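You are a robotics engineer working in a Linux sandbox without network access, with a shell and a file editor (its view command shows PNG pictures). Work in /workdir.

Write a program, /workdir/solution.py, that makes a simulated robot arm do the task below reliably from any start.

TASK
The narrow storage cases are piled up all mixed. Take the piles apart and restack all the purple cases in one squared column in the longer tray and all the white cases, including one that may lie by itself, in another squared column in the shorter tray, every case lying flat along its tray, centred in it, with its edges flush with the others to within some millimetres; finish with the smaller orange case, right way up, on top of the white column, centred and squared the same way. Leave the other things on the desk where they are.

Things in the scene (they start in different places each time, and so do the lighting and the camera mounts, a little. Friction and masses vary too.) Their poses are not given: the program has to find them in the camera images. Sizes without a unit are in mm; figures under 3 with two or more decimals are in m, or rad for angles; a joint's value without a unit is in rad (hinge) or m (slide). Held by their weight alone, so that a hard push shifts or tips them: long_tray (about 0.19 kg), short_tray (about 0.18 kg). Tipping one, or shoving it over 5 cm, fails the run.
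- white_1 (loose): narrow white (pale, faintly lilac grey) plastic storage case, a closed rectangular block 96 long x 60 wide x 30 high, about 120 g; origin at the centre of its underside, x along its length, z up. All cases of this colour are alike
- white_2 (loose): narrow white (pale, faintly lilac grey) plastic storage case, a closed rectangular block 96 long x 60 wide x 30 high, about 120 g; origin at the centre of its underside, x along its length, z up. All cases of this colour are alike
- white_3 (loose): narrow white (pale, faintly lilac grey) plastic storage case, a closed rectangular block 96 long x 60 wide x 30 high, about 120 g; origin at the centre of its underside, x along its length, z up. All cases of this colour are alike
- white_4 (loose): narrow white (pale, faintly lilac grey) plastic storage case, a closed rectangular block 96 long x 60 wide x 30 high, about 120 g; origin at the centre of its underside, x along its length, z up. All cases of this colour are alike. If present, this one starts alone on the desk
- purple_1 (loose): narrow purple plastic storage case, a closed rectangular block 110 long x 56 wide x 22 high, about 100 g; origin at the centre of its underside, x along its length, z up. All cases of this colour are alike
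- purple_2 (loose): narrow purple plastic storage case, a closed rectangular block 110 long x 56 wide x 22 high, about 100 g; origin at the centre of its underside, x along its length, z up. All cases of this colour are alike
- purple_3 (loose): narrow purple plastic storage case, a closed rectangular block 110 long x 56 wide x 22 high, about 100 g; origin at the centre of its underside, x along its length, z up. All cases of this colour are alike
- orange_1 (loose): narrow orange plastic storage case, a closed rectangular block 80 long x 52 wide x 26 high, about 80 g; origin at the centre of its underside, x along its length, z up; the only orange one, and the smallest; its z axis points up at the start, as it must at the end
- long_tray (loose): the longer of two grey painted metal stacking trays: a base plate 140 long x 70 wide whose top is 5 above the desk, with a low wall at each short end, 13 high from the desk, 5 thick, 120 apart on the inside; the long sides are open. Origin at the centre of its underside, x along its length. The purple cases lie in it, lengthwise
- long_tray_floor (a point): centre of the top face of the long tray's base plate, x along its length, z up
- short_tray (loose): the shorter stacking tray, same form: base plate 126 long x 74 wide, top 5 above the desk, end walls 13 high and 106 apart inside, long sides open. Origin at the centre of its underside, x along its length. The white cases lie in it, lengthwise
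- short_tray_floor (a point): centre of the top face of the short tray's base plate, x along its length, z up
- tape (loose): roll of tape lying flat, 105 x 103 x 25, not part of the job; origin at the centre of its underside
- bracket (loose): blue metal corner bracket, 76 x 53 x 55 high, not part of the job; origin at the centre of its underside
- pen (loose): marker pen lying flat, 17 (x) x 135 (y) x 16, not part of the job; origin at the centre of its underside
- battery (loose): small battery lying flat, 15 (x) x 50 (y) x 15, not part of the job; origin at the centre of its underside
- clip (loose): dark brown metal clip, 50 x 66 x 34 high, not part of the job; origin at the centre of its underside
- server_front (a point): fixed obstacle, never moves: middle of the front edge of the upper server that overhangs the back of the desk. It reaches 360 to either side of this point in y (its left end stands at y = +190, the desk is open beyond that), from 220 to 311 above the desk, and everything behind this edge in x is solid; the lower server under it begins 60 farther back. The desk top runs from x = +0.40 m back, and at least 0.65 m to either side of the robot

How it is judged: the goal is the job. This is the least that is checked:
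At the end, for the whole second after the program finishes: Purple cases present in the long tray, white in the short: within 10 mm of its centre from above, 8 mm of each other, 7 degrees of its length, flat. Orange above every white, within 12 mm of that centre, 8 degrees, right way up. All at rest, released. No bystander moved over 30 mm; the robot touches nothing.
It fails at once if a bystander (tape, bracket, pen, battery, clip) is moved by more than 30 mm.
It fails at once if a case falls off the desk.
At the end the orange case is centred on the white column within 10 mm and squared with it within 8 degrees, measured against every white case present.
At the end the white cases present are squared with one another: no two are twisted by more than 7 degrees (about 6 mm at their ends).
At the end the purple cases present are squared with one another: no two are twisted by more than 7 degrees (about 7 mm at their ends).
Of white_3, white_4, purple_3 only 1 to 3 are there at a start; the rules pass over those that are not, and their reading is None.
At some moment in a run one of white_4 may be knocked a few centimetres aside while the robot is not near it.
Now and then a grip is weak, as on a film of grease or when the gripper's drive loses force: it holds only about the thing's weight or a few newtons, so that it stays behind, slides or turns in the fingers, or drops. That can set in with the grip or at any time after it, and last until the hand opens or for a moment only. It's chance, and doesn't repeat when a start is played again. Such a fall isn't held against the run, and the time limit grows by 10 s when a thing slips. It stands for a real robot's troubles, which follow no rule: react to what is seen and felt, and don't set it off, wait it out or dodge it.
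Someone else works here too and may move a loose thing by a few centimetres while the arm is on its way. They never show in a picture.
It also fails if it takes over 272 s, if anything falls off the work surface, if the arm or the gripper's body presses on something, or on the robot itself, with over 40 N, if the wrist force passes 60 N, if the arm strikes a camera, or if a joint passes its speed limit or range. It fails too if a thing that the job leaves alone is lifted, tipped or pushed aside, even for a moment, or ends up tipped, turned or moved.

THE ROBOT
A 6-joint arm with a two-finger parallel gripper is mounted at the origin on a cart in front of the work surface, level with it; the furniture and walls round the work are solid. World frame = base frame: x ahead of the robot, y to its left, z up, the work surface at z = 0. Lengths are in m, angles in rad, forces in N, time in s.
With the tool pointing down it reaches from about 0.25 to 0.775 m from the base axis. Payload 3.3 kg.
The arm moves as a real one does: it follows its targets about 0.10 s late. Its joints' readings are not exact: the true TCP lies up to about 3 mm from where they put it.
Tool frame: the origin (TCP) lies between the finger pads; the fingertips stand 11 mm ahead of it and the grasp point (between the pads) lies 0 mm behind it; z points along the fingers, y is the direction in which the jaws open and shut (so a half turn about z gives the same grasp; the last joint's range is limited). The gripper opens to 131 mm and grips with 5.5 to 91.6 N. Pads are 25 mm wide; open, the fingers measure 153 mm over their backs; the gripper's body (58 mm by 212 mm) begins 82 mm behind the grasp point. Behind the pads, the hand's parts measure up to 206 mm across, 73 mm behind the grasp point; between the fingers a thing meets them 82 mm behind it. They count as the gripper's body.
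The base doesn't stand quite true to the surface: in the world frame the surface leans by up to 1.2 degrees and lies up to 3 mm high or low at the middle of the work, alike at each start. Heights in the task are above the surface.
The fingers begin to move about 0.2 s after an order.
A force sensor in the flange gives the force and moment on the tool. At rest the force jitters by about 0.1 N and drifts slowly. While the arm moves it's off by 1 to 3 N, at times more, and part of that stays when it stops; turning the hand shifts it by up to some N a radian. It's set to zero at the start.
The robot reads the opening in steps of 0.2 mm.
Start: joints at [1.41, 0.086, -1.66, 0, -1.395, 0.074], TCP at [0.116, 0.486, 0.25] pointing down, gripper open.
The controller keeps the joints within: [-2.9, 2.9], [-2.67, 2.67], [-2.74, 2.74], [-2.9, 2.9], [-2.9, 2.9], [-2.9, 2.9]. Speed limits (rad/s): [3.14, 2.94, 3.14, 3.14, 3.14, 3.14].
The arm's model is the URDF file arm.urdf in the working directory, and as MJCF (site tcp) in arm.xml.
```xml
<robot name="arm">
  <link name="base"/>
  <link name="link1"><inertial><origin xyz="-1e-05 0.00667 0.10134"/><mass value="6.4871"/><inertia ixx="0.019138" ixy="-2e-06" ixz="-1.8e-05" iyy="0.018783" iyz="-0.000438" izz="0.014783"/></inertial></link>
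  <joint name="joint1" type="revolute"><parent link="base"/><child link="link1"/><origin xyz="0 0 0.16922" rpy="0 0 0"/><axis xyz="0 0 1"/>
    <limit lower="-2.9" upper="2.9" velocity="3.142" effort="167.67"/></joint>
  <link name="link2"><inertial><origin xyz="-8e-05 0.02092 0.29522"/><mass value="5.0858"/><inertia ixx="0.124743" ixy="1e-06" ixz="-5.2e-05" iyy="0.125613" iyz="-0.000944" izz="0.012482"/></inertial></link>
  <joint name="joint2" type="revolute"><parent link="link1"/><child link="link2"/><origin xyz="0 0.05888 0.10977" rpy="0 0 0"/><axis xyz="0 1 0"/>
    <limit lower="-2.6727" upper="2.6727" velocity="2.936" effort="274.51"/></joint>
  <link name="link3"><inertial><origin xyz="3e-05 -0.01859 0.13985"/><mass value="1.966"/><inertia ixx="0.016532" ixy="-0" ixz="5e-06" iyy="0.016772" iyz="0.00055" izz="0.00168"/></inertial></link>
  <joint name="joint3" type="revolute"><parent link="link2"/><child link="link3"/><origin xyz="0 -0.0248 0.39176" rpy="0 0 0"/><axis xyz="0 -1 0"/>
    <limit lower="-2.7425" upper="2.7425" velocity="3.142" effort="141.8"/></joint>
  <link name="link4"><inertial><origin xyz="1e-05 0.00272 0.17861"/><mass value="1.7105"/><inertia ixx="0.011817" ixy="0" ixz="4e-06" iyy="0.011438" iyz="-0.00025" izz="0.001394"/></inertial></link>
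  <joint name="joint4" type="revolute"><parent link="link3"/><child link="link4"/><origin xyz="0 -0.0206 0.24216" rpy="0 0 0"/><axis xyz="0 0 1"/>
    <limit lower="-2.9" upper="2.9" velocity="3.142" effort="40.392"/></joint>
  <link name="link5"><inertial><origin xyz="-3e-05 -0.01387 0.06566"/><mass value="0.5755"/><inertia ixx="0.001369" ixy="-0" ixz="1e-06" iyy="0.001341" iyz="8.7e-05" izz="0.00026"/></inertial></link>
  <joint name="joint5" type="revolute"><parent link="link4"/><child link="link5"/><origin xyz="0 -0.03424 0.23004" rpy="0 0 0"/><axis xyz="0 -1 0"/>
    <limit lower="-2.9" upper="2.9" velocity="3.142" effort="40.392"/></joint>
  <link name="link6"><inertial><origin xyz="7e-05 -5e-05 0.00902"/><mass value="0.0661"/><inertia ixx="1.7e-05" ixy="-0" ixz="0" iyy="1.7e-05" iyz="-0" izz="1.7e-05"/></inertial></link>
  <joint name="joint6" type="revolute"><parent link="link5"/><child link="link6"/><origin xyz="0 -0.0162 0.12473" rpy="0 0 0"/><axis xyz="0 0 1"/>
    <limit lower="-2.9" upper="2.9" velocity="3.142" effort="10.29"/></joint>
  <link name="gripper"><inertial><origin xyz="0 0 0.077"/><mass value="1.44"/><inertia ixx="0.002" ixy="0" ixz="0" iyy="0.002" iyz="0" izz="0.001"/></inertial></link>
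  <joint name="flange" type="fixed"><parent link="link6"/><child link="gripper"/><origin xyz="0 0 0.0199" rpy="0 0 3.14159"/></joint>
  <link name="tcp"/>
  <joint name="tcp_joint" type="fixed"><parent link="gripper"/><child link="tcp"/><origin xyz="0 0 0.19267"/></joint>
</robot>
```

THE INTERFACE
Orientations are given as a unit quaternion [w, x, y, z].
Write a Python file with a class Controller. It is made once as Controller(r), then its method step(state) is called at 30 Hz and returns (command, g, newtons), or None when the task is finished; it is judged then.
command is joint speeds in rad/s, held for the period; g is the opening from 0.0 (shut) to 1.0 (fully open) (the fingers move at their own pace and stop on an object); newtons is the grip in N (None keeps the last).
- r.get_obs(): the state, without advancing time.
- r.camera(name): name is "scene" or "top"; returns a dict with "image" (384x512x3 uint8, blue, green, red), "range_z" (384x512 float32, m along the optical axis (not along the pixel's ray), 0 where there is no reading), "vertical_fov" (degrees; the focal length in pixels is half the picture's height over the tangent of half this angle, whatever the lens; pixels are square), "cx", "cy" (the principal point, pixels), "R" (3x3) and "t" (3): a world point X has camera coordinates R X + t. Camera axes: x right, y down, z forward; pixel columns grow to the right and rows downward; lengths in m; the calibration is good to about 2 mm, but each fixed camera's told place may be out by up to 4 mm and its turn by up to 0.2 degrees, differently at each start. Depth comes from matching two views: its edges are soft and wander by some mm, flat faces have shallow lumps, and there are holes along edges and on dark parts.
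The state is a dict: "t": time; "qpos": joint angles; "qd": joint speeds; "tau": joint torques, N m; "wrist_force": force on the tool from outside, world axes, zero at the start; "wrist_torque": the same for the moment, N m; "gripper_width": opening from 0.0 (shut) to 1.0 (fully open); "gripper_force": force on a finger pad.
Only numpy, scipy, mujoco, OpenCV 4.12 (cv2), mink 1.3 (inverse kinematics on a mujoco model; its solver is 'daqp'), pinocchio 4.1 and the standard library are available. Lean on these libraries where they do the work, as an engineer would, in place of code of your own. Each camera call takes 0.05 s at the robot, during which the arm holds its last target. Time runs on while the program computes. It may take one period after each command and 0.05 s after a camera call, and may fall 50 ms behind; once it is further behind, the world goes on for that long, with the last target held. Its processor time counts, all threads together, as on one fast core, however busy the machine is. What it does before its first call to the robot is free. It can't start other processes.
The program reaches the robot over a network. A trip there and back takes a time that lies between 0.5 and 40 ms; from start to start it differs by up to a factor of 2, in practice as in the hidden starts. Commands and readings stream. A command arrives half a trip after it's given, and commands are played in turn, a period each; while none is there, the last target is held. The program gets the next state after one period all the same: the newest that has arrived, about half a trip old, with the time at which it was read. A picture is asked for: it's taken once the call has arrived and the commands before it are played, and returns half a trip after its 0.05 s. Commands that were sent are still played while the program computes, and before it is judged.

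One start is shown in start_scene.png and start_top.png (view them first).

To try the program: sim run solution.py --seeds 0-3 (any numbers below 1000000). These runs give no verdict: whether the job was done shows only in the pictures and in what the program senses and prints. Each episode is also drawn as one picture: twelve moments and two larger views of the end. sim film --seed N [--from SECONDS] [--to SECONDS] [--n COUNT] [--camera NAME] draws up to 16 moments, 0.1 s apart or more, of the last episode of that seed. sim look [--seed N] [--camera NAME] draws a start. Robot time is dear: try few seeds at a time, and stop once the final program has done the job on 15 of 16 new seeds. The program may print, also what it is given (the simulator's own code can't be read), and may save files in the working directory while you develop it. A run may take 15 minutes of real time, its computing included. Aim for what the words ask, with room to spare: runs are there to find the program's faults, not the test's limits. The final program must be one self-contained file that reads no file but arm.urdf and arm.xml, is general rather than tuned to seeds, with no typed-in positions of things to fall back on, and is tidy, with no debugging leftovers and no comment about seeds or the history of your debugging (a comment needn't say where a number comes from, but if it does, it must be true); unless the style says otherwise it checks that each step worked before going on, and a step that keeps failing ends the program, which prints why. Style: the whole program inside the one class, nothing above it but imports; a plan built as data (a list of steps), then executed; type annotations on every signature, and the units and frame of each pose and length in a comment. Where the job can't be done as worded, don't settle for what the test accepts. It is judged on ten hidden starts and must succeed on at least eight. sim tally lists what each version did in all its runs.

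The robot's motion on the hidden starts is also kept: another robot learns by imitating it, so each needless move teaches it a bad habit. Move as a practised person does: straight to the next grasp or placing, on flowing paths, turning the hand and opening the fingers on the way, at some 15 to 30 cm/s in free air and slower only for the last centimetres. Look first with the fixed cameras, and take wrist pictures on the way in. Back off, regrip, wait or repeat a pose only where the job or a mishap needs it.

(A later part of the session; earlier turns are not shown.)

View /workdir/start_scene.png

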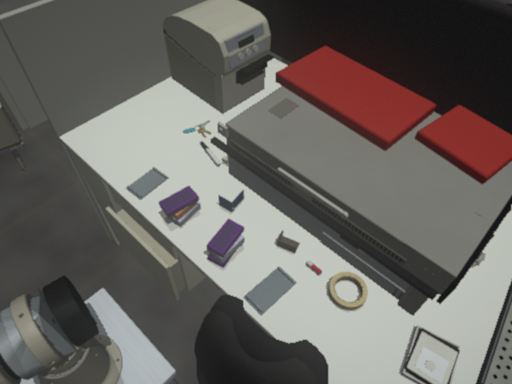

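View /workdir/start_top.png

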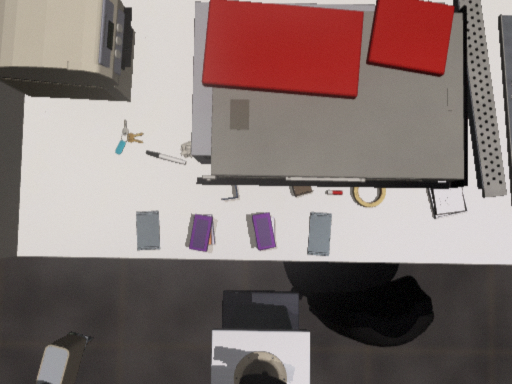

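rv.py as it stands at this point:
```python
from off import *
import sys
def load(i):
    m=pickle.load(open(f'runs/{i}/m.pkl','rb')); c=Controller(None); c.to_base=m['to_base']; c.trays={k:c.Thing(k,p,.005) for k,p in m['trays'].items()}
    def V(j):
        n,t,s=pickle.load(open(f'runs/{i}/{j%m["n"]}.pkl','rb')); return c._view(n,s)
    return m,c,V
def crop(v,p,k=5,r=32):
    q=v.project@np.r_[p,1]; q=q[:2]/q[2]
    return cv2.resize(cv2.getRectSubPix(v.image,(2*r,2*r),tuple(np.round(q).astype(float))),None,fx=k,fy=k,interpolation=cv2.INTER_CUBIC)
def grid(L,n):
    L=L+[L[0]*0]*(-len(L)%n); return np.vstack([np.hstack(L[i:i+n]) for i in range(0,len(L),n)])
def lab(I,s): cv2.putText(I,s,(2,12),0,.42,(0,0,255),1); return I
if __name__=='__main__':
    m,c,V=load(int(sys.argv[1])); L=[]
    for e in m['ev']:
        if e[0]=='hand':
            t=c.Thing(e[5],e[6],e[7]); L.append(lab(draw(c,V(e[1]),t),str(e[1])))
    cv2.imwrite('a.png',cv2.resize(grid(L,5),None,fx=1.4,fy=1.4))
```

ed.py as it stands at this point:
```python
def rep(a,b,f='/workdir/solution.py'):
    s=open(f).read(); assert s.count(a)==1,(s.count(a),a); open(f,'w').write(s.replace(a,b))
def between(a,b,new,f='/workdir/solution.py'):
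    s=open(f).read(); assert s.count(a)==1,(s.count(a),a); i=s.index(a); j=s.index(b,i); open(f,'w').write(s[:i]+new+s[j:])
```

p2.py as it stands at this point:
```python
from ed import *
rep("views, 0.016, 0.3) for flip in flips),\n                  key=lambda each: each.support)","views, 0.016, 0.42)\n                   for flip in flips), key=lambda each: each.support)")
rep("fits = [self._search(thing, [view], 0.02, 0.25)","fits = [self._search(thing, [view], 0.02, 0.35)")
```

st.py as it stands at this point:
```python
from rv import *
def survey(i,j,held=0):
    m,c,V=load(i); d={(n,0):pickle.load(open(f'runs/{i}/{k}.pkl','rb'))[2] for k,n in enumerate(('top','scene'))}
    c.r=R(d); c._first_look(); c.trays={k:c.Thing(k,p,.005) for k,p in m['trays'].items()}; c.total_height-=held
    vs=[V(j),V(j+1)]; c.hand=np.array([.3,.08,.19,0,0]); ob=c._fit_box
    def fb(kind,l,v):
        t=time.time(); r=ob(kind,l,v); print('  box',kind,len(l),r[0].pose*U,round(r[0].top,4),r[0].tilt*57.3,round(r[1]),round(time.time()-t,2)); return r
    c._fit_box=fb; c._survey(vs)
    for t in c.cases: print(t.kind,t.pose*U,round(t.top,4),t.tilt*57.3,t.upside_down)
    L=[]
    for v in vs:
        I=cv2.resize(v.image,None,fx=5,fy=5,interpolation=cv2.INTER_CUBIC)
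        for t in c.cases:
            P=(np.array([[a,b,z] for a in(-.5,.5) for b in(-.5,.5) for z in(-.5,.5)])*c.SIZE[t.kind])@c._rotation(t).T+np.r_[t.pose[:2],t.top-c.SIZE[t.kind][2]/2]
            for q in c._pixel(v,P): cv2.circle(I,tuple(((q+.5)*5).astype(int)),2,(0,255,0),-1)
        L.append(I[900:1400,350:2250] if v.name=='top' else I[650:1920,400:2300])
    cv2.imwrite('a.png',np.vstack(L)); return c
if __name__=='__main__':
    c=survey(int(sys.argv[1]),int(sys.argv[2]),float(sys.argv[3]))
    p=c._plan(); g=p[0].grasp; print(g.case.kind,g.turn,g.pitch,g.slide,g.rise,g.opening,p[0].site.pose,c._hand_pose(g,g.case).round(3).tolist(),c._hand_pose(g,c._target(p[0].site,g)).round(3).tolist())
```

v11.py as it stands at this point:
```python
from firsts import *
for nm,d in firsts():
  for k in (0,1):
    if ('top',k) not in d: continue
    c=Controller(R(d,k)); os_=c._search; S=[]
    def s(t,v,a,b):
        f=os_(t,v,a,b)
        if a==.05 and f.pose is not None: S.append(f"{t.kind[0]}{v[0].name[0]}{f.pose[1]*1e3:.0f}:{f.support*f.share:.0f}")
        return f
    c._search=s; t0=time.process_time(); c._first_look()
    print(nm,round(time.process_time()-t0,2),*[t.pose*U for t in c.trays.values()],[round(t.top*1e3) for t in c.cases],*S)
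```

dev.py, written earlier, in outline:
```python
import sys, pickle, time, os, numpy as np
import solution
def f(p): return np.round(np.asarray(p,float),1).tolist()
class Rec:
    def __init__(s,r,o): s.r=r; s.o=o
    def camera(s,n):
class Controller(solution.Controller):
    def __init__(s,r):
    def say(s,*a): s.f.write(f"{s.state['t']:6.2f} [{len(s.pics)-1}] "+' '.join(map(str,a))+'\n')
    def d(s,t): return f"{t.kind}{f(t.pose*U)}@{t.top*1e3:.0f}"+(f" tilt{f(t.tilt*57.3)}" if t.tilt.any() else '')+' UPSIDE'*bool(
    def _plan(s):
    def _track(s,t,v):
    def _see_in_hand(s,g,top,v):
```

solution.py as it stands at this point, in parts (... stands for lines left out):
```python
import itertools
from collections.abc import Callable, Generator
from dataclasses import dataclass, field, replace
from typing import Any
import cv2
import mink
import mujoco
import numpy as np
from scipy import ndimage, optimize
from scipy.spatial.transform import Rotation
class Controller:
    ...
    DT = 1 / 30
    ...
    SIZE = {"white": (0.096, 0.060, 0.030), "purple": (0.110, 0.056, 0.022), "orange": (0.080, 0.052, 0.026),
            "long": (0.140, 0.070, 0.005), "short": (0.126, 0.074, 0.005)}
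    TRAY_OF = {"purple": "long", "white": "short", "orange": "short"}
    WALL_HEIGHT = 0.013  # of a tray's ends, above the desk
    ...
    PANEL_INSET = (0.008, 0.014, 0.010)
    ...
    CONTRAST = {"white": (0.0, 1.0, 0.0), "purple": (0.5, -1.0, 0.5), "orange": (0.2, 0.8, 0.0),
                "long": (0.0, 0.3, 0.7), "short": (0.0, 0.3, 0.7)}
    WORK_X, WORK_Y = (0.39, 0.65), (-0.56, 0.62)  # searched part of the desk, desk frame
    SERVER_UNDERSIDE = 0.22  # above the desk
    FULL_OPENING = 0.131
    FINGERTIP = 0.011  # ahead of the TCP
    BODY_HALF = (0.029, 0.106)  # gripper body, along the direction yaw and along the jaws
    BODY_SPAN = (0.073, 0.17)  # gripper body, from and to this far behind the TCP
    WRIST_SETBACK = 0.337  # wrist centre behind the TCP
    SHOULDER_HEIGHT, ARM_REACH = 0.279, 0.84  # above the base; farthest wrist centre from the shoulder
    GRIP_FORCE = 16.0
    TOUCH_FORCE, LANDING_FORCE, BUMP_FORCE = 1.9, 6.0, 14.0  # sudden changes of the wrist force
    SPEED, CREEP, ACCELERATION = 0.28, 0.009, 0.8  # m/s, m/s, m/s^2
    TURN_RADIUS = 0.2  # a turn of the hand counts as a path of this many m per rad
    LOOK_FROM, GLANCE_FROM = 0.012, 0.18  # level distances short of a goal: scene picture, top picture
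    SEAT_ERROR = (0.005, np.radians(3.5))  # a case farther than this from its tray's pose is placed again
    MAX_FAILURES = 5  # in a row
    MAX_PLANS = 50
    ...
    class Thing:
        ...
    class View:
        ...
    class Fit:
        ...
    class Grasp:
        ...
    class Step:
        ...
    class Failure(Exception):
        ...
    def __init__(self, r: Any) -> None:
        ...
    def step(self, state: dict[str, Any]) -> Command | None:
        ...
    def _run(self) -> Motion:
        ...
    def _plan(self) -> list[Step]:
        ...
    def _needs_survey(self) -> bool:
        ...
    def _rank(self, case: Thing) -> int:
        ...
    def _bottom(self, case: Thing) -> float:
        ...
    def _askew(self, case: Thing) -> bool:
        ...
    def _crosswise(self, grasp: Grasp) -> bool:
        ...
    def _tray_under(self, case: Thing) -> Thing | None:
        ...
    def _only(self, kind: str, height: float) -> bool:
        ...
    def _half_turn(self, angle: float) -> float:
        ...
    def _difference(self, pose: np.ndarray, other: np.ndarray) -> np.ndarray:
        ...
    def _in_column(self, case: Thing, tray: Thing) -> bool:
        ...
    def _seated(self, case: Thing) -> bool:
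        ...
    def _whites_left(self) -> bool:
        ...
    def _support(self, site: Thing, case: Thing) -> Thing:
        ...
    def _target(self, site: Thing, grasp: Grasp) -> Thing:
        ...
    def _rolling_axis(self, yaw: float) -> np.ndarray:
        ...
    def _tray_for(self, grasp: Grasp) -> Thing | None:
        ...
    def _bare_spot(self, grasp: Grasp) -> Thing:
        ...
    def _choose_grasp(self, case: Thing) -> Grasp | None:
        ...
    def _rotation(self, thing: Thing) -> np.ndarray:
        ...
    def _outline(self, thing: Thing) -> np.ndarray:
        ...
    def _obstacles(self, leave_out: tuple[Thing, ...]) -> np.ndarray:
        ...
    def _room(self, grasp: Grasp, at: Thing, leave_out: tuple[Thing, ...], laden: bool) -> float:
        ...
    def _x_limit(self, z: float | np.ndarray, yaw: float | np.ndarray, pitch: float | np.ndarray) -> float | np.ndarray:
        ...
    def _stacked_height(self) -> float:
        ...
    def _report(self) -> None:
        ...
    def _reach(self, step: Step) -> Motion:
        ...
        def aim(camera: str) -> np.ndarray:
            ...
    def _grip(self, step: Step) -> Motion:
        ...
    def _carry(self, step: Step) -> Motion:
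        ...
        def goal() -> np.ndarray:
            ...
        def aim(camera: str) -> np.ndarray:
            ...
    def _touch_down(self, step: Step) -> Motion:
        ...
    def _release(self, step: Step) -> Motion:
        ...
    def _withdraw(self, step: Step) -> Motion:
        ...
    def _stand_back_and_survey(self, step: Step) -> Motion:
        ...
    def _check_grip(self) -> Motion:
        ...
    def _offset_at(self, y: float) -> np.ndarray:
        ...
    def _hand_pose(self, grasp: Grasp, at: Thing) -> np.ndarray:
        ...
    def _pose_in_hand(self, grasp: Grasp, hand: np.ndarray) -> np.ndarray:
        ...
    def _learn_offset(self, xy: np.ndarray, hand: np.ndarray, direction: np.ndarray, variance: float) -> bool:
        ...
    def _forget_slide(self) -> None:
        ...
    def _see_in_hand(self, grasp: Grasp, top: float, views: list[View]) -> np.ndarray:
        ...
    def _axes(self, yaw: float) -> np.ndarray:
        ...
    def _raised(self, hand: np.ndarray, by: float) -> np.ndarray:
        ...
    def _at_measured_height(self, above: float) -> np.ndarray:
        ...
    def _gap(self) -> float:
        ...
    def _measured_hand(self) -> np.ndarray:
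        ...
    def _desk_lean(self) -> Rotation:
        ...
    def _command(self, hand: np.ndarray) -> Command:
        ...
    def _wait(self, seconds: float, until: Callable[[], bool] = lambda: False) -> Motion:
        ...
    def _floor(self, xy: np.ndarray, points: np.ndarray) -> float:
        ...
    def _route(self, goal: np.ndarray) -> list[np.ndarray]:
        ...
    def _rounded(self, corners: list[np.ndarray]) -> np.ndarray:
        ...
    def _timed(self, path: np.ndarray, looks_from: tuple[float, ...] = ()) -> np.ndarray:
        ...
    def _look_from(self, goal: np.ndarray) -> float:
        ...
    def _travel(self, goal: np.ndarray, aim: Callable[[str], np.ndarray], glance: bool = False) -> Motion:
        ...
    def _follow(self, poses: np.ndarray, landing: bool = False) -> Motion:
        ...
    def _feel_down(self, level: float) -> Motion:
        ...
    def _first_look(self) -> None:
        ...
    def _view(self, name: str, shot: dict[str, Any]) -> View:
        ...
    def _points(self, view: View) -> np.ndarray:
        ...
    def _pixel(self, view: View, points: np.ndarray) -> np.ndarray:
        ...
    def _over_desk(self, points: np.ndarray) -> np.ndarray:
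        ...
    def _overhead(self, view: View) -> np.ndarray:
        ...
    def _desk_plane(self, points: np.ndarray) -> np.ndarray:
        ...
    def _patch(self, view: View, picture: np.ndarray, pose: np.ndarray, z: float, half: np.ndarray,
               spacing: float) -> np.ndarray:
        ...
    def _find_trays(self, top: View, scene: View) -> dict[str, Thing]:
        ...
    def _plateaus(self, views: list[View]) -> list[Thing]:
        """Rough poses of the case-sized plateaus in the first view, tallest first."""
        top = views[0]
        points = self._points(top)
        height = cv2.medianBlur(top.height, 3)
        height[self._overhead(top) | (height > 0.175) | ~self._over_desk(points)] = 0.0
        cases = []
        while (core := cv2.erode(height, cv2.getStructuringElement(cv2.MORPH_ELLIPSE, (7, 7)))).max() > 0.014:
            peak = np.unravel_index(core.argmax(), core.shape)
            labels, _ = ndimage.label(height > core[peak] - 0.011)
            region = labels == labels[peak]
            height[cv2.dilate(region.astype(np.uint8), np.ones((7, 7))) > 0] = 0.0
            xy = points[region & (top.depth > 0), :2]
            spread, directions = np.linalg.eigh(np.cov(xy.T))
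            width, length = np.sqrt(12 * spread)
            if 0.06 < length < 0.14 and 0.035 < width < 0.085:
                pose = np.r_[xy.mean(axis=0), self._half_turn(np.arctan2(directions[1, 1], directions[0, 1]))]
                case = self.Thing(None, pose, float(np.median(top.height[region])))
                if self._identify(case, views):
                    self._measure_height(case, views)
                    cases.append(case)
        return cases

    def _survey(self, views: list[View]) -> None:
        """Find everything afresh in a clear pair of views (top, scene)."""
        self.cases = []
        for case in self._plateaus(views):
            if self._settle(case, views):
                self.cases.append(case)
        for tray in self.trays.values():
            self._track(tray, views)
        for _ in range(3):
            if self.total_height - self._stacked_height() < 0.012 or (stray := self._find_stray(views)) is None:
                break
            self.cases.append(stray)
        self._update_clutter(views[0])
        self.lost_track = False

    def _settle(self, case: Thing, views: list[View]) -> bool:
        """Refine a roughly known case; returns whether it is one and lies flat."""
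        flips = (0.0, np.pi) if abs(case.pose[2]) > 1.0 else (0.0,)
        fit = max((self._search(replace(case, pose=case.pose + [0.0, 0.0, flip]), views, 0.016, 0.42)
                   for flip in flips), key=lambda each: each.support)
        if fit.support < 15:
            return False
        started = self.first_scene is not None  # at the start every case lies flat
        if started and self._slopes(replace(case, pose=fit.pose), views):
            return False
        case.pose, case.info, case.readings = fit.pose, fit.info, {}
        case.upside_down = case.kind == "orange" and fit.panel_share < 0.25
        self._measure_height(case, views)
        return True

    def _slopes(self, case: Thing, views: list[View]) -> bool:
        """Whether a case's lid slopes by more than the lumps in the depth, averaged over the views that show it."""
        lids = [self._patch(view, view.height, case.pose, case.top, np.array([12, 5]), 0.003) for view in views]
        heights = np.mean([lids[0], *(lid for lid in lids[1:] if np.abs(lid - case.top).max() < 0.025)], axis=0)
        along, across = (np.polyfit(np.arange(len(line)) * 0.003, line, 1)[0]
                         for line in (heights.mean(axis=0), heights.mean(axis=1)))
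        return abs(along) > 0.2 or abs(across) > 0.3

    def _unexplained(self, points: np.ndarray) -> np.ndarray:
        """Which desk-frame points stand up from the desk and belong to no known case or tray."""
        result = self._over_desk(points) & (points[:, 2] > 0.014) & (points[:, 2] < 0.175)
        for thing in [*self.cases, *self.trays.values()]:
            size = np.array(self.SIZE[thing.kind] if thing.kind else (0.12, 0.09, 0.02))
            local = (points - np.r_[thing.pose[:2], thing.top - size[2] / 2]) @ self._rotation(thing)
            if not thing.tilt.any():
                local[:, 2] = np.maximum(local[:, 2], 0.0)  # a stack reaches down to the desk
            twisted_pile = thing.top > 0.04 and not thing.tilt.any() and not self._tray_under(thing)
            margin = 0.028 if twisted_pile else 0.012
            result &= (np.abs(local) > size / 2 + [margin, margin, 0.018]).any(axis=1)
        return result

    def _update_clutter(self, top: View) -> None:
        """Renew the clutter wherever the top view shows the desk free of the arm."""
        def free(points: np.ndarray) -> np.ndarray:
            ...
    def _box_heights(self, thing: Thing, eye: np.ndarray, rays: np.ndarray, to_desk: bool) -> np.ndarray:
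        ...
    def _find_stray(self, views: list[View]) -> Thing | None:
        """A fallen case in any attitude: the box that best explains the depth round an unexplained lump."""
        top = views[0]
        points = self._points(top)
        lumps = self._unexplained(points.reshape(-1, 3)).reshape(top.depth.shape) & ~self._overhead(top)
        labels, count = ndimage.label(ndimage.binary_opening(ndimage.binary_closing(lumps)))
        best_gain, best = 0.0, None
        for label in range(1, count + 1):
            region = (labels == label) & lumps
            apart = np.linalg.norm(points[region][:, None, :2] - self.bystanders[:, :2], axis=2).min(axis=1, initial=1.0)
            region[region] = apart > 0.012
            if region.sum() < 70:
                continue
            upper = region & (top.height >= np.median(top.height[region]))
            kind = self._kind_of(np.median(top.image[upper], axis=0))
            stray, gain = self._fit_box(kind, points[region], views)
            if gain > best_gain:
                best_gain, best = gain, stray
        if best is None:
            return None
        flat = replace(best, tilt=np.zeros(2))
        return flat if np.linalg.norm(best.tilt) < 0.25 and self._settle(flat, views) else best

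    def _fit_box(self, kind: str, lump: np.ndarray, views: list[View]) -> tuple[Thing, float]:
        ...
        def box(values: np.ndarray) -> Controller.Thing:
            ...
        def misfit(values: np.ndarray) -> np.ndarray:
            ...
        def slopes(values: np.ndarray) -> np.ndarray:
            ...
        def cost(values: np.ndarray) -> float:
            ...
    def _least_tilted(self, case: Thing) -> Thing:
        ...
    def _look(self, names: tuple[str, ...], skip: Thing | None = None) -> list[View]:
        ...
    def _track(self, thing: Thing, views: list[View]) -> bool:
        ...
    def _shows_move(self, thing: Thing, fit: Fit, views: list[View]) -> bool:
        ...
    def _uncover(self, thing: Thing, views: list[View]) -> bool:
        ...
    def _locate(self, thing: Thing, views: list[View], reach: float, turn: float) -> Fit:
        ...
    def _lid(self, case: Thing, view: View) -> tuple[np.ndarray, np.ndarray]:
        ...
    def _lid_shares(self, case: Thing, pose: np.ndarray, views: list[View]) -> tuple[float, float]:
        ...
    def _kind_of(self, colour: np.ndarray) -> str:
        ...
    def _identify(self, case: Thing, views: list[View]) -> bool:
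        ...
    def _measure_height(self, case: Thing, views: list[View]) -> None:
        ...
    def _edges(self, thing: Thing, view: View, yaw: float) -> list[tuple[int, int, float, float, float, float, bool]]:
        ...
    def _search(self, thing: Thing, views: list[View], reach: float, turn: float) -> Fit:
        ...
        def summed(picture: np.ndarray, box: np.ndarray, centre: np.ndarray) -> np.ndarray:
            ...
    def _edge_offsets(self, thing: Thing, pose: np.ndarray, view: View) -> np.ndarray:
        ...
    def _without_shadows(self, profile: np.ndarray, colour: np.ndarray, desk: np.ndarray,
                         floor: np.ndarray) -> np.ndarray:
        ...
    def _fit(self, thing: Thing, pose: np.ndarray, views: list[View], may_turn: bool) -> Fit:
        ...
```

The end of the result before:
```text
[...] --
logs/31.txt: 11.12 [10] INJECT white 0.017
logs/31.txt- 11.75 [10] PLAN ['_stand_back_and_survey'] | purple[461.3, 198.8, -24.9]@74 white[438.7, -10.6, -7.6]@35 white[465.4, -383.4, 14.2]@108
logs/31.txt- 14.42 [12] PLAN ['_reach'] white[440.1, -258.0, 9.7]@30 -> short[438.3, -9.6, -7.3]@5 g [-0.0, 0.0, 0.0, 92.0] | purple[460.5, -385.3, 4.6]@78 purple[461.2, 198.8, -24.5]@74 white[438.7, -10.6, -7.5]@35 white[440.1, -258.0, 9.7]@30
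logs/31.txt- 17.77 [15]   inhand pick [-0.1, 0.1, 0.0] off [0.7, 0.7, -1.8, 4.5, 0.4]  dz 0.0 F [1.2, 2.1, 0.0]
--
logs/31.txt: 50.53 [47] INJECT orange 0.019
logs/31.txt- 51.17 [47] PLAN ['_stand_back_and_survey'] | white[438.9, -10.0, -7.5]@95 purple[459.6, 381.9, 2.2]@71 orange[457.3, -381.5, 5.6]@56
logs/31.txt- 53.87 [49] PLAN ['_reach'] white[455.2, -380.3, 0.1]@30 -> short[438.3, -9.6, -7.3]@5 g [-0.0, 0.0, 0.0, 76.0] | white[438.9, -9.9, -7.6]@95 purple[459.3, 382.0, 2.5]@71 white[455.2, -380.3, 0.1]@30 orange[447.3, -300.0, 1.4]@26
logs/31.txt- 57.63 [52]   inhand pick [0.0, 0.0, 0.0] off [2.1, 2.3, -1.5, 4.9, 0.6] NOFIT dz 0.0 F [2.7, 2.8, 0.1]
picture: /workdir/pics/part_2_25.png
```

```bash
cd /workdir && cat > v14.py <<'E'
from rv import *
L=[]
for i,js,p in((30,(13,14,54,55),(.48,-.35)),(28,(41,42,44,45),(.46,-.36))):
    m,c,V=load(i)
    L+=[lab(crop(V(j),[*p,.03],5,38),f'{i} {j}') for j in js]
cv2.imwrite('b.png',grid(L,4))
E
python v14.py; grep -E "track.*(short|long)" logs/30.txt logs/29.txt logs/31.txt; sed -n 1,12p logs/30.txt | cut -c1-140; sim tally | tail -3
```

View /workdir/b.png

```text
logs/30.txt:  7.23 [5]   track scene short [18.1, 16.1, 0.1] short[485.7, -360.5, 5.7]@5 
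logs/30.txt: 50.33 [50]   track top short [-1.3, -3.6, -5.0] short[484.4, -364.1, 0.7]@5 
logs/30.txt: 64.79 [59]   track scene short [-0.4, 10.9, 1.0] short[484.0, -353.3, 1.7]@5 
logs/29.txt:  8.64 [7]   track scene short [-21.9, 17.9, -0.9] short[440.6, -358.7, -4.9]@5 
logs/29.txt:  9.58 [8]   track top short [1.9, -1.4, 0.7] short[442.5, -360.1, -4.2]@5 
logs/31.txt:  3.62 [2]   track scene short [-31.5, -14.3, 0.2] short[438.8, -9.6, -7.0]@5 
  0.00 [1] PLAN ['_reach'] white[472.6, 383.6, -4.5]@30 -> short[467.6, -376.6, 5.6]@5 g [-0.0, 0.0, 0.0, 92.0] | white[465.5, -186.4, -7.4]
  4.12 [4]   inhand pick [0.0, 0.0, 0.0] off [1.1, 0.6, -0.9, -0.9, 0.4] NOFIT dz 0.0 F [-4.0, -7.1, 1.0]
  7.23 [5]   track scene short [18.1, 16.1, 0.1] short[485.7, -360.5, 5.7]@5 
  9.18 [6]   inhand PLACE [0.1, 1.9, 0.0] off [1.1, 0.6, -2.3, 0.2, 0.3]  dz 0.1 F [-4.3, -4.6, 11.8]
  9.54 [7] PLAN ['_reach'] white[465.5, -186.4, -7.4]@108 -> short[485.7, -360.5, 5.7]@5 g [0.0, 0.0, 0.0, 92.0] | white[465.5, -186.4, -7.4
 12.09 [10]   inhand pick [0.1, -0.0, 0.0] off [1.1, 0.6, -2.3, 0.2, 0.4]  dz 0.0 F [-3.9, -7.4, 1.1]
 12.43 [10] INJECT white 0.006
 13.07 [12]   track scene white [0.0, 0.0, 0.0] white[465.4, -186.4, -7.4]@108 MISSING
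 13.07 [12] PLAN ['_stand_back_and_survey'] | purple[473.5, 192.2, -17.4]@74 white[486.1, -358.5, 6.0]@35 white[465.4, -186.4, -7.4]@108
 15.66 [14] PLAN ['_reach'] purple[473.1, 190.8, -18.8]@78 -> long[472.3, 0.9, -2.7]@5 g [-0.0, 0.0, 0.0, 88.0] | purple[463.2, -191.8, -15.
 18.68 [17]   inhand pick [-1.3, -3.4, 0.0] off [1.5, 1.3, -0.1, 7.2, 1.0]  dz 0.0 F [-5.4, -7.9, -0.7]
 21.63 [19]   inhand PLACE [0.6, 0.6, 0.0] off [2.0, 1.5, -0.7, 5.8, 0.0]  dz 3.6 F [-4.3, -6.3, 26.2]
version 10, dev.py: 12 runs, on seeds 12,14-22; peak wrist force 29 N, highest fall 0 mm, largest shift of a thing to be left alone 1 mm
version 11, inj.py: 4 runs, on seeds 20,23-25; peak wrist force 54 N, highest fall 69 mm, largest shift of a thing to be left alone 0 mm
The program as it stands hasn't run.
```

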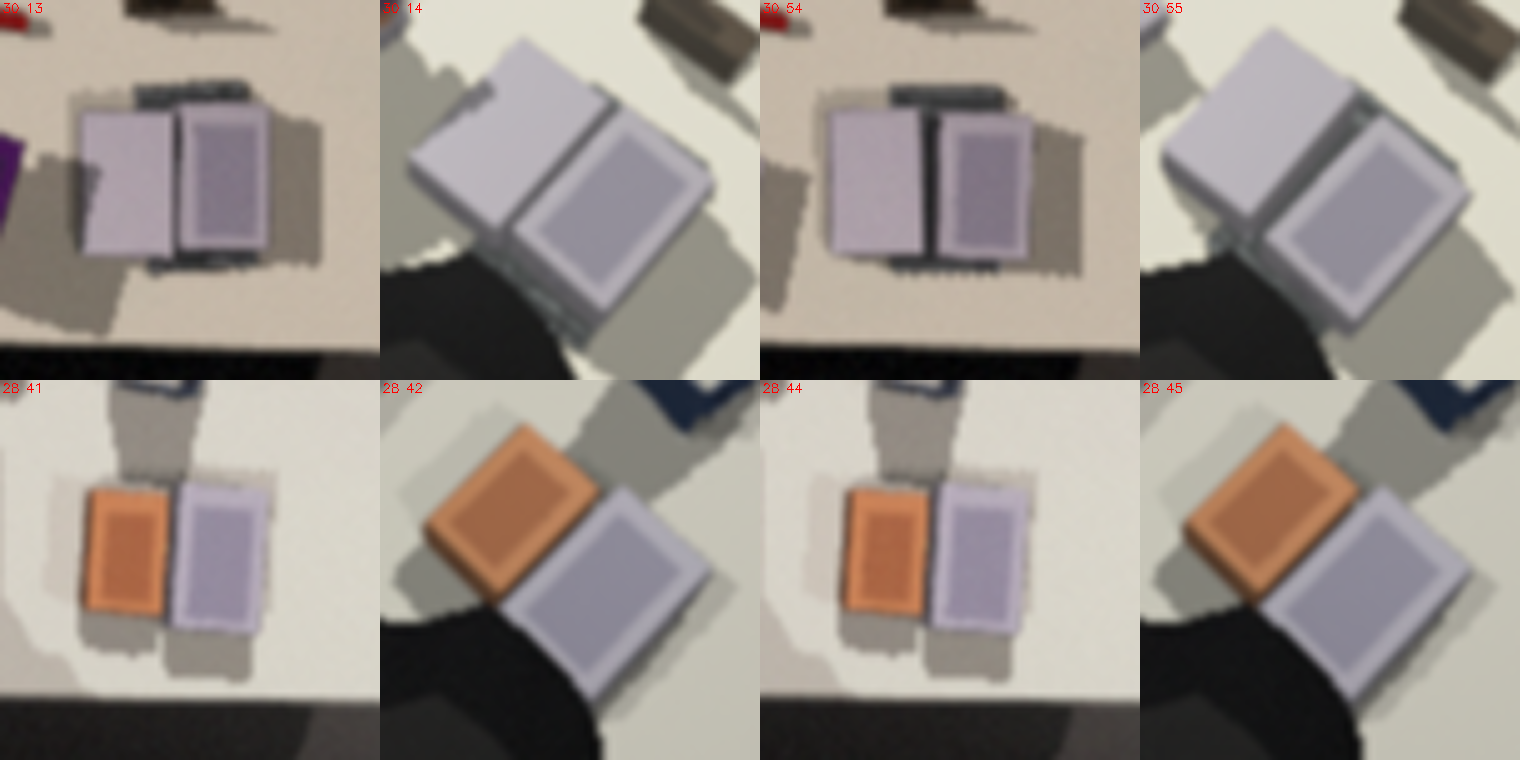

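```bash
cd /workdir && cat > p2.py <<'E'
from ed import *
rep("""                    self._measure_height(case, views)
                    cases.append(case)
        return cases
""",'''                    self._measure_height(case, views)
                    cases.append(case)
            elif self.first_scene is not None:
                region &= top.depth > 0
                cases += self._side_by_side(points[region], top.image[region], views)
        return cases

    def _side_by_side(self, points: np.ndarray, colours: np.ndarray, views: list[View]) -> list[Thing]:
        """The cases that together make one plateau, given its desk-frame points and their colours."""
        kinds = np.array([self._kind_of(colour) for colour in colours])
        left, cases = self._clear_of_bystanders(points), []
        while left.sum() > 200 and len(cases) < 3:
            kind = max(self.TRAY_OF, key=lambda each: np.sum(kinds[left] == each))
            x, y, z = np.median(points[left & (kinds == kind)], axis=0)
            case = self.Thing(kind, np.array([x, y, 0.0]), float(z))
            self._measure_height(case, views)
            case.pose = self._search(case, views, 0.05, np.pi / 2).pose
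            if case.pose is None:
                break
            cases.append(case)
            local = (points[:, :2] - case.pose[:2]) @ self._axes(case.pose[2]).T
            left &= (np.abs(local) > np.array(self.SIZE[kind][:2]) / 2 + 0.006).any(axis=1)
        return cases

    def _clear_of_bystanders(self, points: np.ndarray) -> np.ndarray:
        """Which desk-frame points lie apart from everything that was clutter at the start."""
        return np.linalg.norm(points[:, None, :2] - self.bystanders[:, :2], axis=2).min(axis=1, initial=1.0) > 0.012
''')
between("            apart = np.linalg.norm(points[region][:, None","            if region.sum() < 70","            region[region] = self._clear_of_bystanders(points[region])\n")
E
python p2.py; python st.py 30 13 0; python st.py 30 45 0;python st.py 30 54 0; cp a.png b.png; python st.py 28 41 0
```

```text
purple [ 463.2 -191.8  -15.6] 0.078 [0. 0.] False
purple [473.1 190.8 -18.8] 0.078 [0. 0.] False
white [ 489.9 -372.5    0.4] 0.035 [0. 0.] False
white [ 490.8 -372.4    0.4] 0.035 [0. 0.] False
purple -5.551115123125783e-17 0.0 0.0 0.018 0.088 [ 0.5  0.  -0. ] [0.474, 0.19, 0.074, -0.328, 0.0] [0.473, 0.0, 0.023, -0.048, 0.0]
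  box orange 137 [707.1 -94.1  -7.8] 0.0684 [ 29.2 -74.6] 0 0.52
  box purple 468 [446.9  -9.1 -88.8] 0.0402 [65.2 -9.1] 818 0.48
  box white 75 [ 629.  -326.6   51.5] -0.0077 [-60.9 -63.1] 0 0.22
  box white 665 [ 483.8 -310.2   -2.8] 0.0305 [-4.3  0.2] 2143 0.47
  box orange 137 [707.1 -94.1  -7.8] 0.0684 [ 29.2 -74.6] 0 0.51
  box purple 468 [446.9  -9.1 -88.8] 0.0402 [65.2 -9.1] 818 0.47
  box white 75 [ 629.  -326.6   51.5] -0.0077 [-60.9 -63.1] 0 0.23
  box orange 137 [707.1 -94.1  -7.8] 0.0684 [ 29.2 -74.6] 0 0.54
  box white 75 [ 629.  -326.6   51.5] -0.0077 [-60.9 -63.1] 0 0.23
white [ 481.5 -371.9    3.1] 0.035 [0. 0.] False
white [ 456.5 -189.4  -10.6] 0.03 [0. 0.] False
orange [479.7 353.    5.1] 0.026 [0. 0.] False
white [ 483.8 -310.2   -2.8] 0.0305 [-4.3  0.2] False
purple [446.9  -9.1 -88.8] 0.0402 [65.2 -9.1] False
white 1.5707963267948968 -0.03757250151685512 0.015 0.022 0.128 [ 0.5 -0.5  0. ] [0.485, -0.295, 0.021, 1.522, 0.038] [0.478, -0.495, 0.022, 1.601, -0.038]
purple [473.7   2.9  -2.7] 0.071 [0. 0.] False
white [ 483.4 -372.9   -0.4] 0.035 [0. 0.] False
white [ 456.6 -189.4  -11. ] 0.03 [0. 0.] False
white [ 485.3 -301.3    1.5] 0.03 [0. 0.] False
white [481.1 504.3   5.6] 0.03 [0. 0.] False
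orange [479.5 353.    5.3] 0.026 [0. 0.] False
white -1.5707963267948966 0.3 0.0 0.022 0.128 [0.5 0.2 0. ] [0.486, -0.302, 0.022, -1.545, 0.3] [0.479, 0.159, 0.022, -1.541, 0.3]
white [458.2  -6.8  -1.8] 0.065 [0. 0.] False
purple [ 461.6 -188.7    0.9] 0.049 [0. 0.] False
white [ 466.2 -379.2   -3.6] 0.03 [0. 0.] False
orange [ 469.6 -319.2   -3. ] 0.026 [0. 0.] False
orange 1.5707963267948963 0.0 0.0 0.018 0.112 [ 0.5  0.2 -0. ] [0.47, -0.318, 0.018, 1.519, 0.0] [0.465, 0.155, 0.018, 1.534, 0.0]
```

```bash
cd /workdir && cat > p2.py <<'E'
from ed import *
rep("self._search(case, views, 0.05, np.pi / 2).pose","self._search(case, views, 0.016 if cases else 0.05, np.pi / 2).pose")
E
python p2.py; for j in 13 47 49 51; do python st.py 30 $j 0; echo; done; python st.py 28 44 0;python st.py 28 48 0
```

```text
  box white 509 [ 484.3 -309.8   -1.4] 0.0312 [-2.3 -0.3] 2290 0.38
purple [ 463.2 -191.8  -15.6] 0.078 [0. 0.] False
purple [473.1 190.8 -18.8] 0.078 [0. 0.] False
white [ 489.9 -372.5    0.4] 0.035 [0. 0.] False
white [ 484.3 -309.8   -1.4] 0.0312 [-2.3 -0.3] False
white 1.5707963267948968 -0.02014226541849294 0.015 0.018 0.128 [ 0.5 -0.5  0.1] [0.486, -0.295, 0.019, 1.547, 0.02] [0.48, -0.465, 0.018, 1.627, -0.02]

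purple [473.9   2.8  -2.9] 0.071 [0. 0.] False
white [481.3 504.3   5.6] 0.03 [0. 0.] False
white [ 481.4 -371.9    3.3] 0.035 [0. 0.] False
white [ 483.  -307.9    1. ] 0.03 [0. 0.] False
white [ 456.6 -189.4  -10.8] 0.03 [0. 0.] False
orange [479.6 352.8   6. ] 0.026 [0. 0.] False
white -1.5707963267948963 0.0 -0.015 0.018 0.128 [0.5 0.2 0. ] [0.484, -0.294, 0.018, -1.553, 0.0] [0.479, 0.174, 0.018, -1.541, 0.0]

purple [473.6   2.9  -2.7] 0.071 [0. 0.] False
white [481.2 504.3   5.5] 0.03 [0. 0.] False
white [ 456.6 -189.4  -11. ] 0.03 [0. 0.] False
white [ 481.5 -371.9    3. ] 0.035 [0. 0.] False
white [ 483.  -307.9    1. ] 0.03 [0. 0.] False
orange [479.4 352.7   6.5] 0.026 [0. 0.] False
white -1.5707963267948963 0.0 -0.015 0.018 0.128 [0.5 0.2 0. ] [0.484, -0.294, 0.018, -1.554, 0.0] [0.479, 0.174, 0.018, -1.541, 0.0]

purple [473.7   2.8  -2.8] 0.071 [0. 0.] False
white [ 481.6 -372.     3. ] 0.035 [0. 0.] False
white [ 482.9 -307.9    1. ] 0.03 [0. 0.] False
white [ 456.6 -189.3  -11. ] 0.03 [0. 0.] False
white [481.  504.3   5.3] 0.03 [0. 0.] False
orange [479.6 352.8   6.1] 0.026 [0. 0.] False
white -1.5707963267948968 0.0 -0.015 0.018 0.128 [0.5 0.2 0. ] [0.484, -0.294, 0.018, -1.554, 0.0] [0.479, 0.174, 0.018, -1.541, 0.0]

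  box white 907 [ 477.4 -358.1  -87.9] 0.0295 [-4.5 -6. ] 2493 0.56
  box white 92 [ 435.1 -361.5   88. ] 0.0125 [ -8.4 -70.6] 508 0.44
white [458.2  -6.8  -1.4] 0.065 [0. 0.] False
purple [ 461.6 -188.7    0.8] 0.049 [0. 0.] False
white [ 477.4 -358.1  -87.9] 0.0295 [-4.5 -6. ] False
white [ 435.1 -361.5   88. ] 0.0125 [ -8.4 -70.6] False
white 1.5707963267948966 0.05080497653911976 0.015 0.018 0.128 [ 0.5  0.2 -0. ] [0.493, -0.357, 0.019, 0.037, -0.051] [0.466, 0.17, 0.018, 1.534, 0.051]
  box white 917 [ 472.9 -364.5  -81.5] 0.0306 [-4.3 -4.8] 2624 0.51
  box white 90 [ 440.8 -365.    75.8] 0.0129 [15.5 86.2] 402 0.4
white [458.2  -6.9  -1.6] 0.065 [0. 0.] False
purple [ 461.6 -188.7    0.9] 0.049 [0. 0.] False
white [ 472.9 -364.5  -81.5] 0.0306 [-4.3 -4.8] False
white [ 440.8 -365.    75.8] 0.0129 [15.5 86.2] False
white 1.5707963267948966 0.035759133518797594 0.015 0.018 0.128 [ 0.5  0.2 -0. ] [0.488, -0.361, 0.02, 0.148, -0.036] [0.466, 0.17, 0.018, 1.534, 0.036]
```

```bash
cd /workdir && cat > v15.py <<'E'
from rv import *
i=28
m,c,V=load(i); d={(n,0):pickle.load(open(f'runs/{i}/{k}.pkl','rb'))[2] for k,n in enumerate(('top','scene'))}
c.r=R(d); c._first_look(); os_=c._search; ob=c._side_by_side
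def s(t,v,a,b):
    f=os_(t,v,a,b); print('  search',t.kind,t.pose*U,t.top,a,None if f.pose is None else f.pose*U,f.support); return f
def sb(p,col,v): print(' split',len(p),p.mean(0)*1e3,c._clear_of_bystanders(p).sum()); return ob(p,col,v)
c._search=s; c._side_by_side=sb
for j in(41,44,48):
    print(j); print([(t.kind,t.pose*U) for t in c._plateaus([V(j),V(j+1)])])
E
python v15.py
```

```text
41
 split 852 [ 466.6 -355.1   27.5] 852
  search white [ 465.6 -374.4    0. ] 0.03 0.05 [ 466.2 -379.2   -3.7] 92.0
  search orange [ 467.8 -319.8    0. ] 0.026 0.016 [ 469.6 -319.2   -3. ] 84.0
[('white', array([454.1,  -6.8,  -3.8])), ('purple', array([ 467.6, -188.1,   -3.1])), ('white', array([ 466.2, -379.2,   -3.7])), ('orange', array([ 469.6, -319.2,   -3. ]))]
44
[('white', array([457. ,  -3.3,  -1.1])), ('purple', array([ 467.1, -188.7,    2.3])), ('white', array([ 467.8, -356.5,   87.4]))]
48
[('white', array([458.7,  -4.1,  -2.4])), ('purple', array([ 464.2, -188.2,   -0.1])), ('white', array([ 466.7, -363.3,   79.3]))]
```

```bash
cd /workdir && cat > p2.py <<'E'
from ed import *
between("            xy = points[region & (top.depth > 0), :2]","        return cases\n","""            region &= top.depth > 0
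            spread, directions = np.linalg.eigh(np.cov(points[region, :2].T))
            width, length = np.sqrt(12 * spread)
            if self.first_scene is not None and (length > 0.125 or width > 0.068):
                cases += self._side_by_side(points[region], top.image[region], views)
            elif 0.06 < length < 0.14 and 0.035 < width < 0.085:
                yaw = self._half_turn(np.arctan2(directions[1, 1], directions[0, 1]))
                case = self.Thing(None, np.r_[points[region, :2].mean(axis=0), yaw], np.median(top.height[region]))
                if self._identify(case, views):
                    self._measure_height(case, views)
                    cases.append(case)
""")
E
python p2.py; for j in 41 44 48; do python st.py 28 $j 0; echo; done; python v11.py | cut -c1-90 | awk '{print}' | head -40
cat > inj2.py <<'E'
import sys; sys.path.insert(0,'/workdir')
import dev, numpy as np
class Controller(dev.Controller):
    "Turns the orange case over (or onto its side) as if it had tumbled, then lets the program find it."
    def __init__(s,r): super().__init__(r); s.did=False
    def _plan(s):
        o=[c for c in s.cases if c.kind=='orange' and abs(c.top-.026)<.003 and not c.tilt.any()]
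        if o and not s.did and not s.held:
            s.did=True; s.o=o[0]; return [s.Step(s.tumble)]
        return super()._plan()
    def tumble(s,step):
        c=s.o; yaw=s._half_turn(c.pose[2]+np.pi/2); sg=1 if s.id%2 else -1
        g=s.Grasp(c,yaw-c.pose[2],-.7*sg,0.,.022,.08,.112,0.)
        spot=s.Thing(None,c.pose.copy(),0.); st=s.Step(None,g,spot)
        yield from s._reach(st); yield from s._grip(st)
        h=s.hand.copy(); up=s._raised(h,.03); t=up.copy(); t[4]=sg*(.75 if s.id%4<2 else 1.05)
        if s.id%4>=2: up[2]+=.04; t[2]+=.04
        yield from s._follow(s._timed(s._rounded([h,up,t]))); yield from s._wait(.3)
        s.say('INJECT tumble',s.hand); s.held=None; s.opening=.112; yield from s._wait(.8)
        s.lost_track=True
E
sed -n '/def _choose_grasp/,/def _rotation/p' solution.py | head -5
```

```text
white [458.2  -6.8  -1.8] 0.065 [0. 0.] False
purple [ 461.6 -188.7    0.9] 0.049 [0. 0.] False
white [ 466.2 -379.2   -3.6] 0.03 [0. 0.] False
orange [ 469.6 -319.2   -3. ] 0.026 [0. 0.] False
orange 1.5707963267948963 0.0 0.0 0.018 0.112 [ 0.5  0.2 -0. ] [0.47, -0.318, 0.018, 1.519, 0.0] [0.465, 0.155, 0.018, 1.534, 0.0]

white [458.2  -6.8  -1.4] 0.065 [0. 0.] False
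purple [ 461.6 -188.7    0.8] 0.049 [0. 0.] False
white [ 466.3 -379.2   -3.7] 0.03 [0. 0.] False
orange [ 469.7 -319.    -2.9] 0.026 [0. 0.] False
orange 1.5707963267948968 0.0 0.0 0.018 0.112 [ 0.5  0.2 -0. ] [0.47, -0.318, 0.018, 1.521, 0.0] [0.465, 0.155, 0.018, 1.534, 0.0]

white [458.2  -6.9  -1.6] 0.065 [0. 0.] False
purple [ 461.6 -188.7    0.9] 0.049 [0. 0.] False
white [ 463.  -383.6    0.2] 0.03 [0. 0.] False
orange [ 472.  -327.6    0.3] 0.026 [0. 0.] False
orange -1.5707963267948966 0.0 0.0 0.018 0.112 [ 0.5  0.2 -0. ] [0.473, -0.327, 0.018, -1.566, 0.0] [0.465, 0.155, 0.018, -1.608, 0.0]

g0 0.31 [476.6  -1.2  -4.1] [ 473.4 -382.   -11.5] [108, 74, 30] st-378:35 lt2:36
g0 0.28 [476.3  -1.2  -4.2] [ 473.6 -382.   -11.5] [108, 74, 30] lt-380:24 st-378:38 lt2:4
g1 0.38 [ 462.9 -185.2    3. ] [459.    4.   -7.3] [78, 52, 30] st4:42 lt-187:44
g1 0.36 [ 462.7 -185.1    2.9] [459.2   3.9  -7.1] [78, 52, 30] st4:42 lt-187:44 st167:12
g2 0.22 [457.7 380.9 -10. ] [462.6 196.1   4.1] [78, 74] lt189:32 st190:42 lt374:37
g2 0.23 [458.  380.8 -10. ] [462.5 196.2   3.8] [78, 74] lt190:24 st190:42 lt374:32
g3 0.28 [460.1 193.    3.1] [470.   -0.1  11.2] [108, 74, 30] st0:39 lt193:39
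g3 0.28 [460.2 193.1   3.1] [470.   -0.1  11.2] [108, 74, 30] st0:39 lt193:39
g4 0.28 [ 462.  -186.3   -3.1] [473.6 380.3   2.6] [108, 74, 30] st380:35 lt-184:44
g4 0.28 [ 462.1 -186.4   -3.1] [473.5 380.1   2.4] [108, 74, 30] st380:35 lt-184:35
g5 0.27 [461.2   4.7   9.2] [475.2 378.6   0.1] [108, 74, 30] lt371:27 st371:38 lt0:39
g5 0.27 [461.5   4.8   9.2] [475.4 378.9   0.3] [108, 74, 30] lt371:28 st371:39 lt-0:41
g6 0.25 [ 475.1 -185.6    2.3] [471.1 190.8  -4.2] [78, 74] lt-186:44 st192:42
g6 0.25 [ 475.1 -185.6    2.4] [470.6 190.8  -4.5] [78, 74] lt-186:44 st192:42
g7 0.27 [ 453.  -182.7    6.5] [ 459.7 -374.3    5.5] [78, 52, 30] lt-377:23 st-376:35 lt-
g7 0.3 [ 452.8 -182.6    6.6] [ 459.7 -374.2    5.5] [78, 52, 30] lt-376:22 st-376:42 lt-1
g8 0.29 [ 463.9 -379.    -1.7] [ 463.5 -193.6    3.5] [108, 74, 30] lt-381:39 ss-379:28 st
g8 0.31 [ 464.  -379.    -1.7] [ 463.6 -193.6    3.5] [108, 74, 30] lt-381:39 st-381:21 st
g9 0.28 [479.4 377.2   9.9] [466.4   7.2   9.4] [108, 74, 30] st8:38 lt379:44
g9 0.27 [479.1 377.2   9.8] [466.3   7.2   9.2] [108, 74, 30] lt7:23 st8:38 lt379:40
g10 0.53 [473.5   1.1   6.5] [ 465.7 -381.3    1.4] [108, 74, 30] st-381:38 lt1:44
g10 0.49 [472.6   0.9   6.6] [ 465.  -381.3    1.5] [108, 74, 30] st-381:22 lt1:36
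g11 0.28 [472.6  -7.   -7. ] [477.8 379.8  -8.7] [108, 74, 30] st386:42 lt-2:44
g11 0.29 [473.   -7.1  -7.1] [477.4 379.8  -8.8] [108, 74, 30] st386:42 lt-2:44
r12 0.28 [ 463.9 -379.    -1.7] [ 463.5 -193.6    3.5] [108, 74, 30] lt-381:39 ss-379:28 s
r13 0.23 [457.9 188.3  -1.3] [ 468.4 -193.7   -8.9] [108, 74] lt-196:23 st-195:42 lt184:28
r14 0.53 [473.5   1.1   6.5] [ 465.7 -381.3    1.4] [108, 74, 30] st-381:38 lt1:44
r15 0.28 [479.4 377.2   9.9] [466.4   7.2   9.4] [108, 74, 30] st8:38 lt379:44
r16 0.31 [ 466.5 -186.8    8.9] [ 461.5 -384.7   10.5] [108, 74, 30] lt-381:22 st-380:42 l
r18 0.23 [463.5   4.4  -2.2] [468.3 194.4  -3.4] [78, 74] lt4:32 lt194:22 st194:35
r19 0.36 [469.5 190.7   6.8] [463.7   6.6   3.7] [78, 52, 30] st3:42 lt189:44
r21 0.3 [ 460.1 -380.4    2.8] [ 460.4 -188.4    9.7] [108, 52, 30] lt-374:44 ss-380:28 st
r22 0.32 [ 457.8 -181.6  -10.5] [460.8 190.8  -7.3] [108, 74, 30] lt191:23 st190:42 lt-182
r23 0.29 [480.9 189.9 -11. ] [467.2 381.4   3. ] [108, 74] lt386:31 st387:38 lt195:44
r24 0.28 [473.  381.9   4.6] [469.9 196.6  -3.6] [108, 74, 30] lt200:20 st200:42 lt386:44
r25 0.38 [476.7   0.7   6.9] [ 462.4 -376.6   -3.5] [78, 74] st-380:31 lt-5:36 ls386:10 st
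r27 0.24 [453.7   2.7   7. ] [ 463.5 -190.6    9.4] [108, 52] lt-191:27 st-192:42 lt0:40
    def _choose_grasp(self, case: Thing) -> Grasp | None:
        """Straight down across the middle of the case if there is room; else tilted, off centre or lengthwise."""
        length, width, _ = self.SIZE[case.kind]
        options = []
        for turn, span in ((0.0, width), (np.pi / 2, length)):
```

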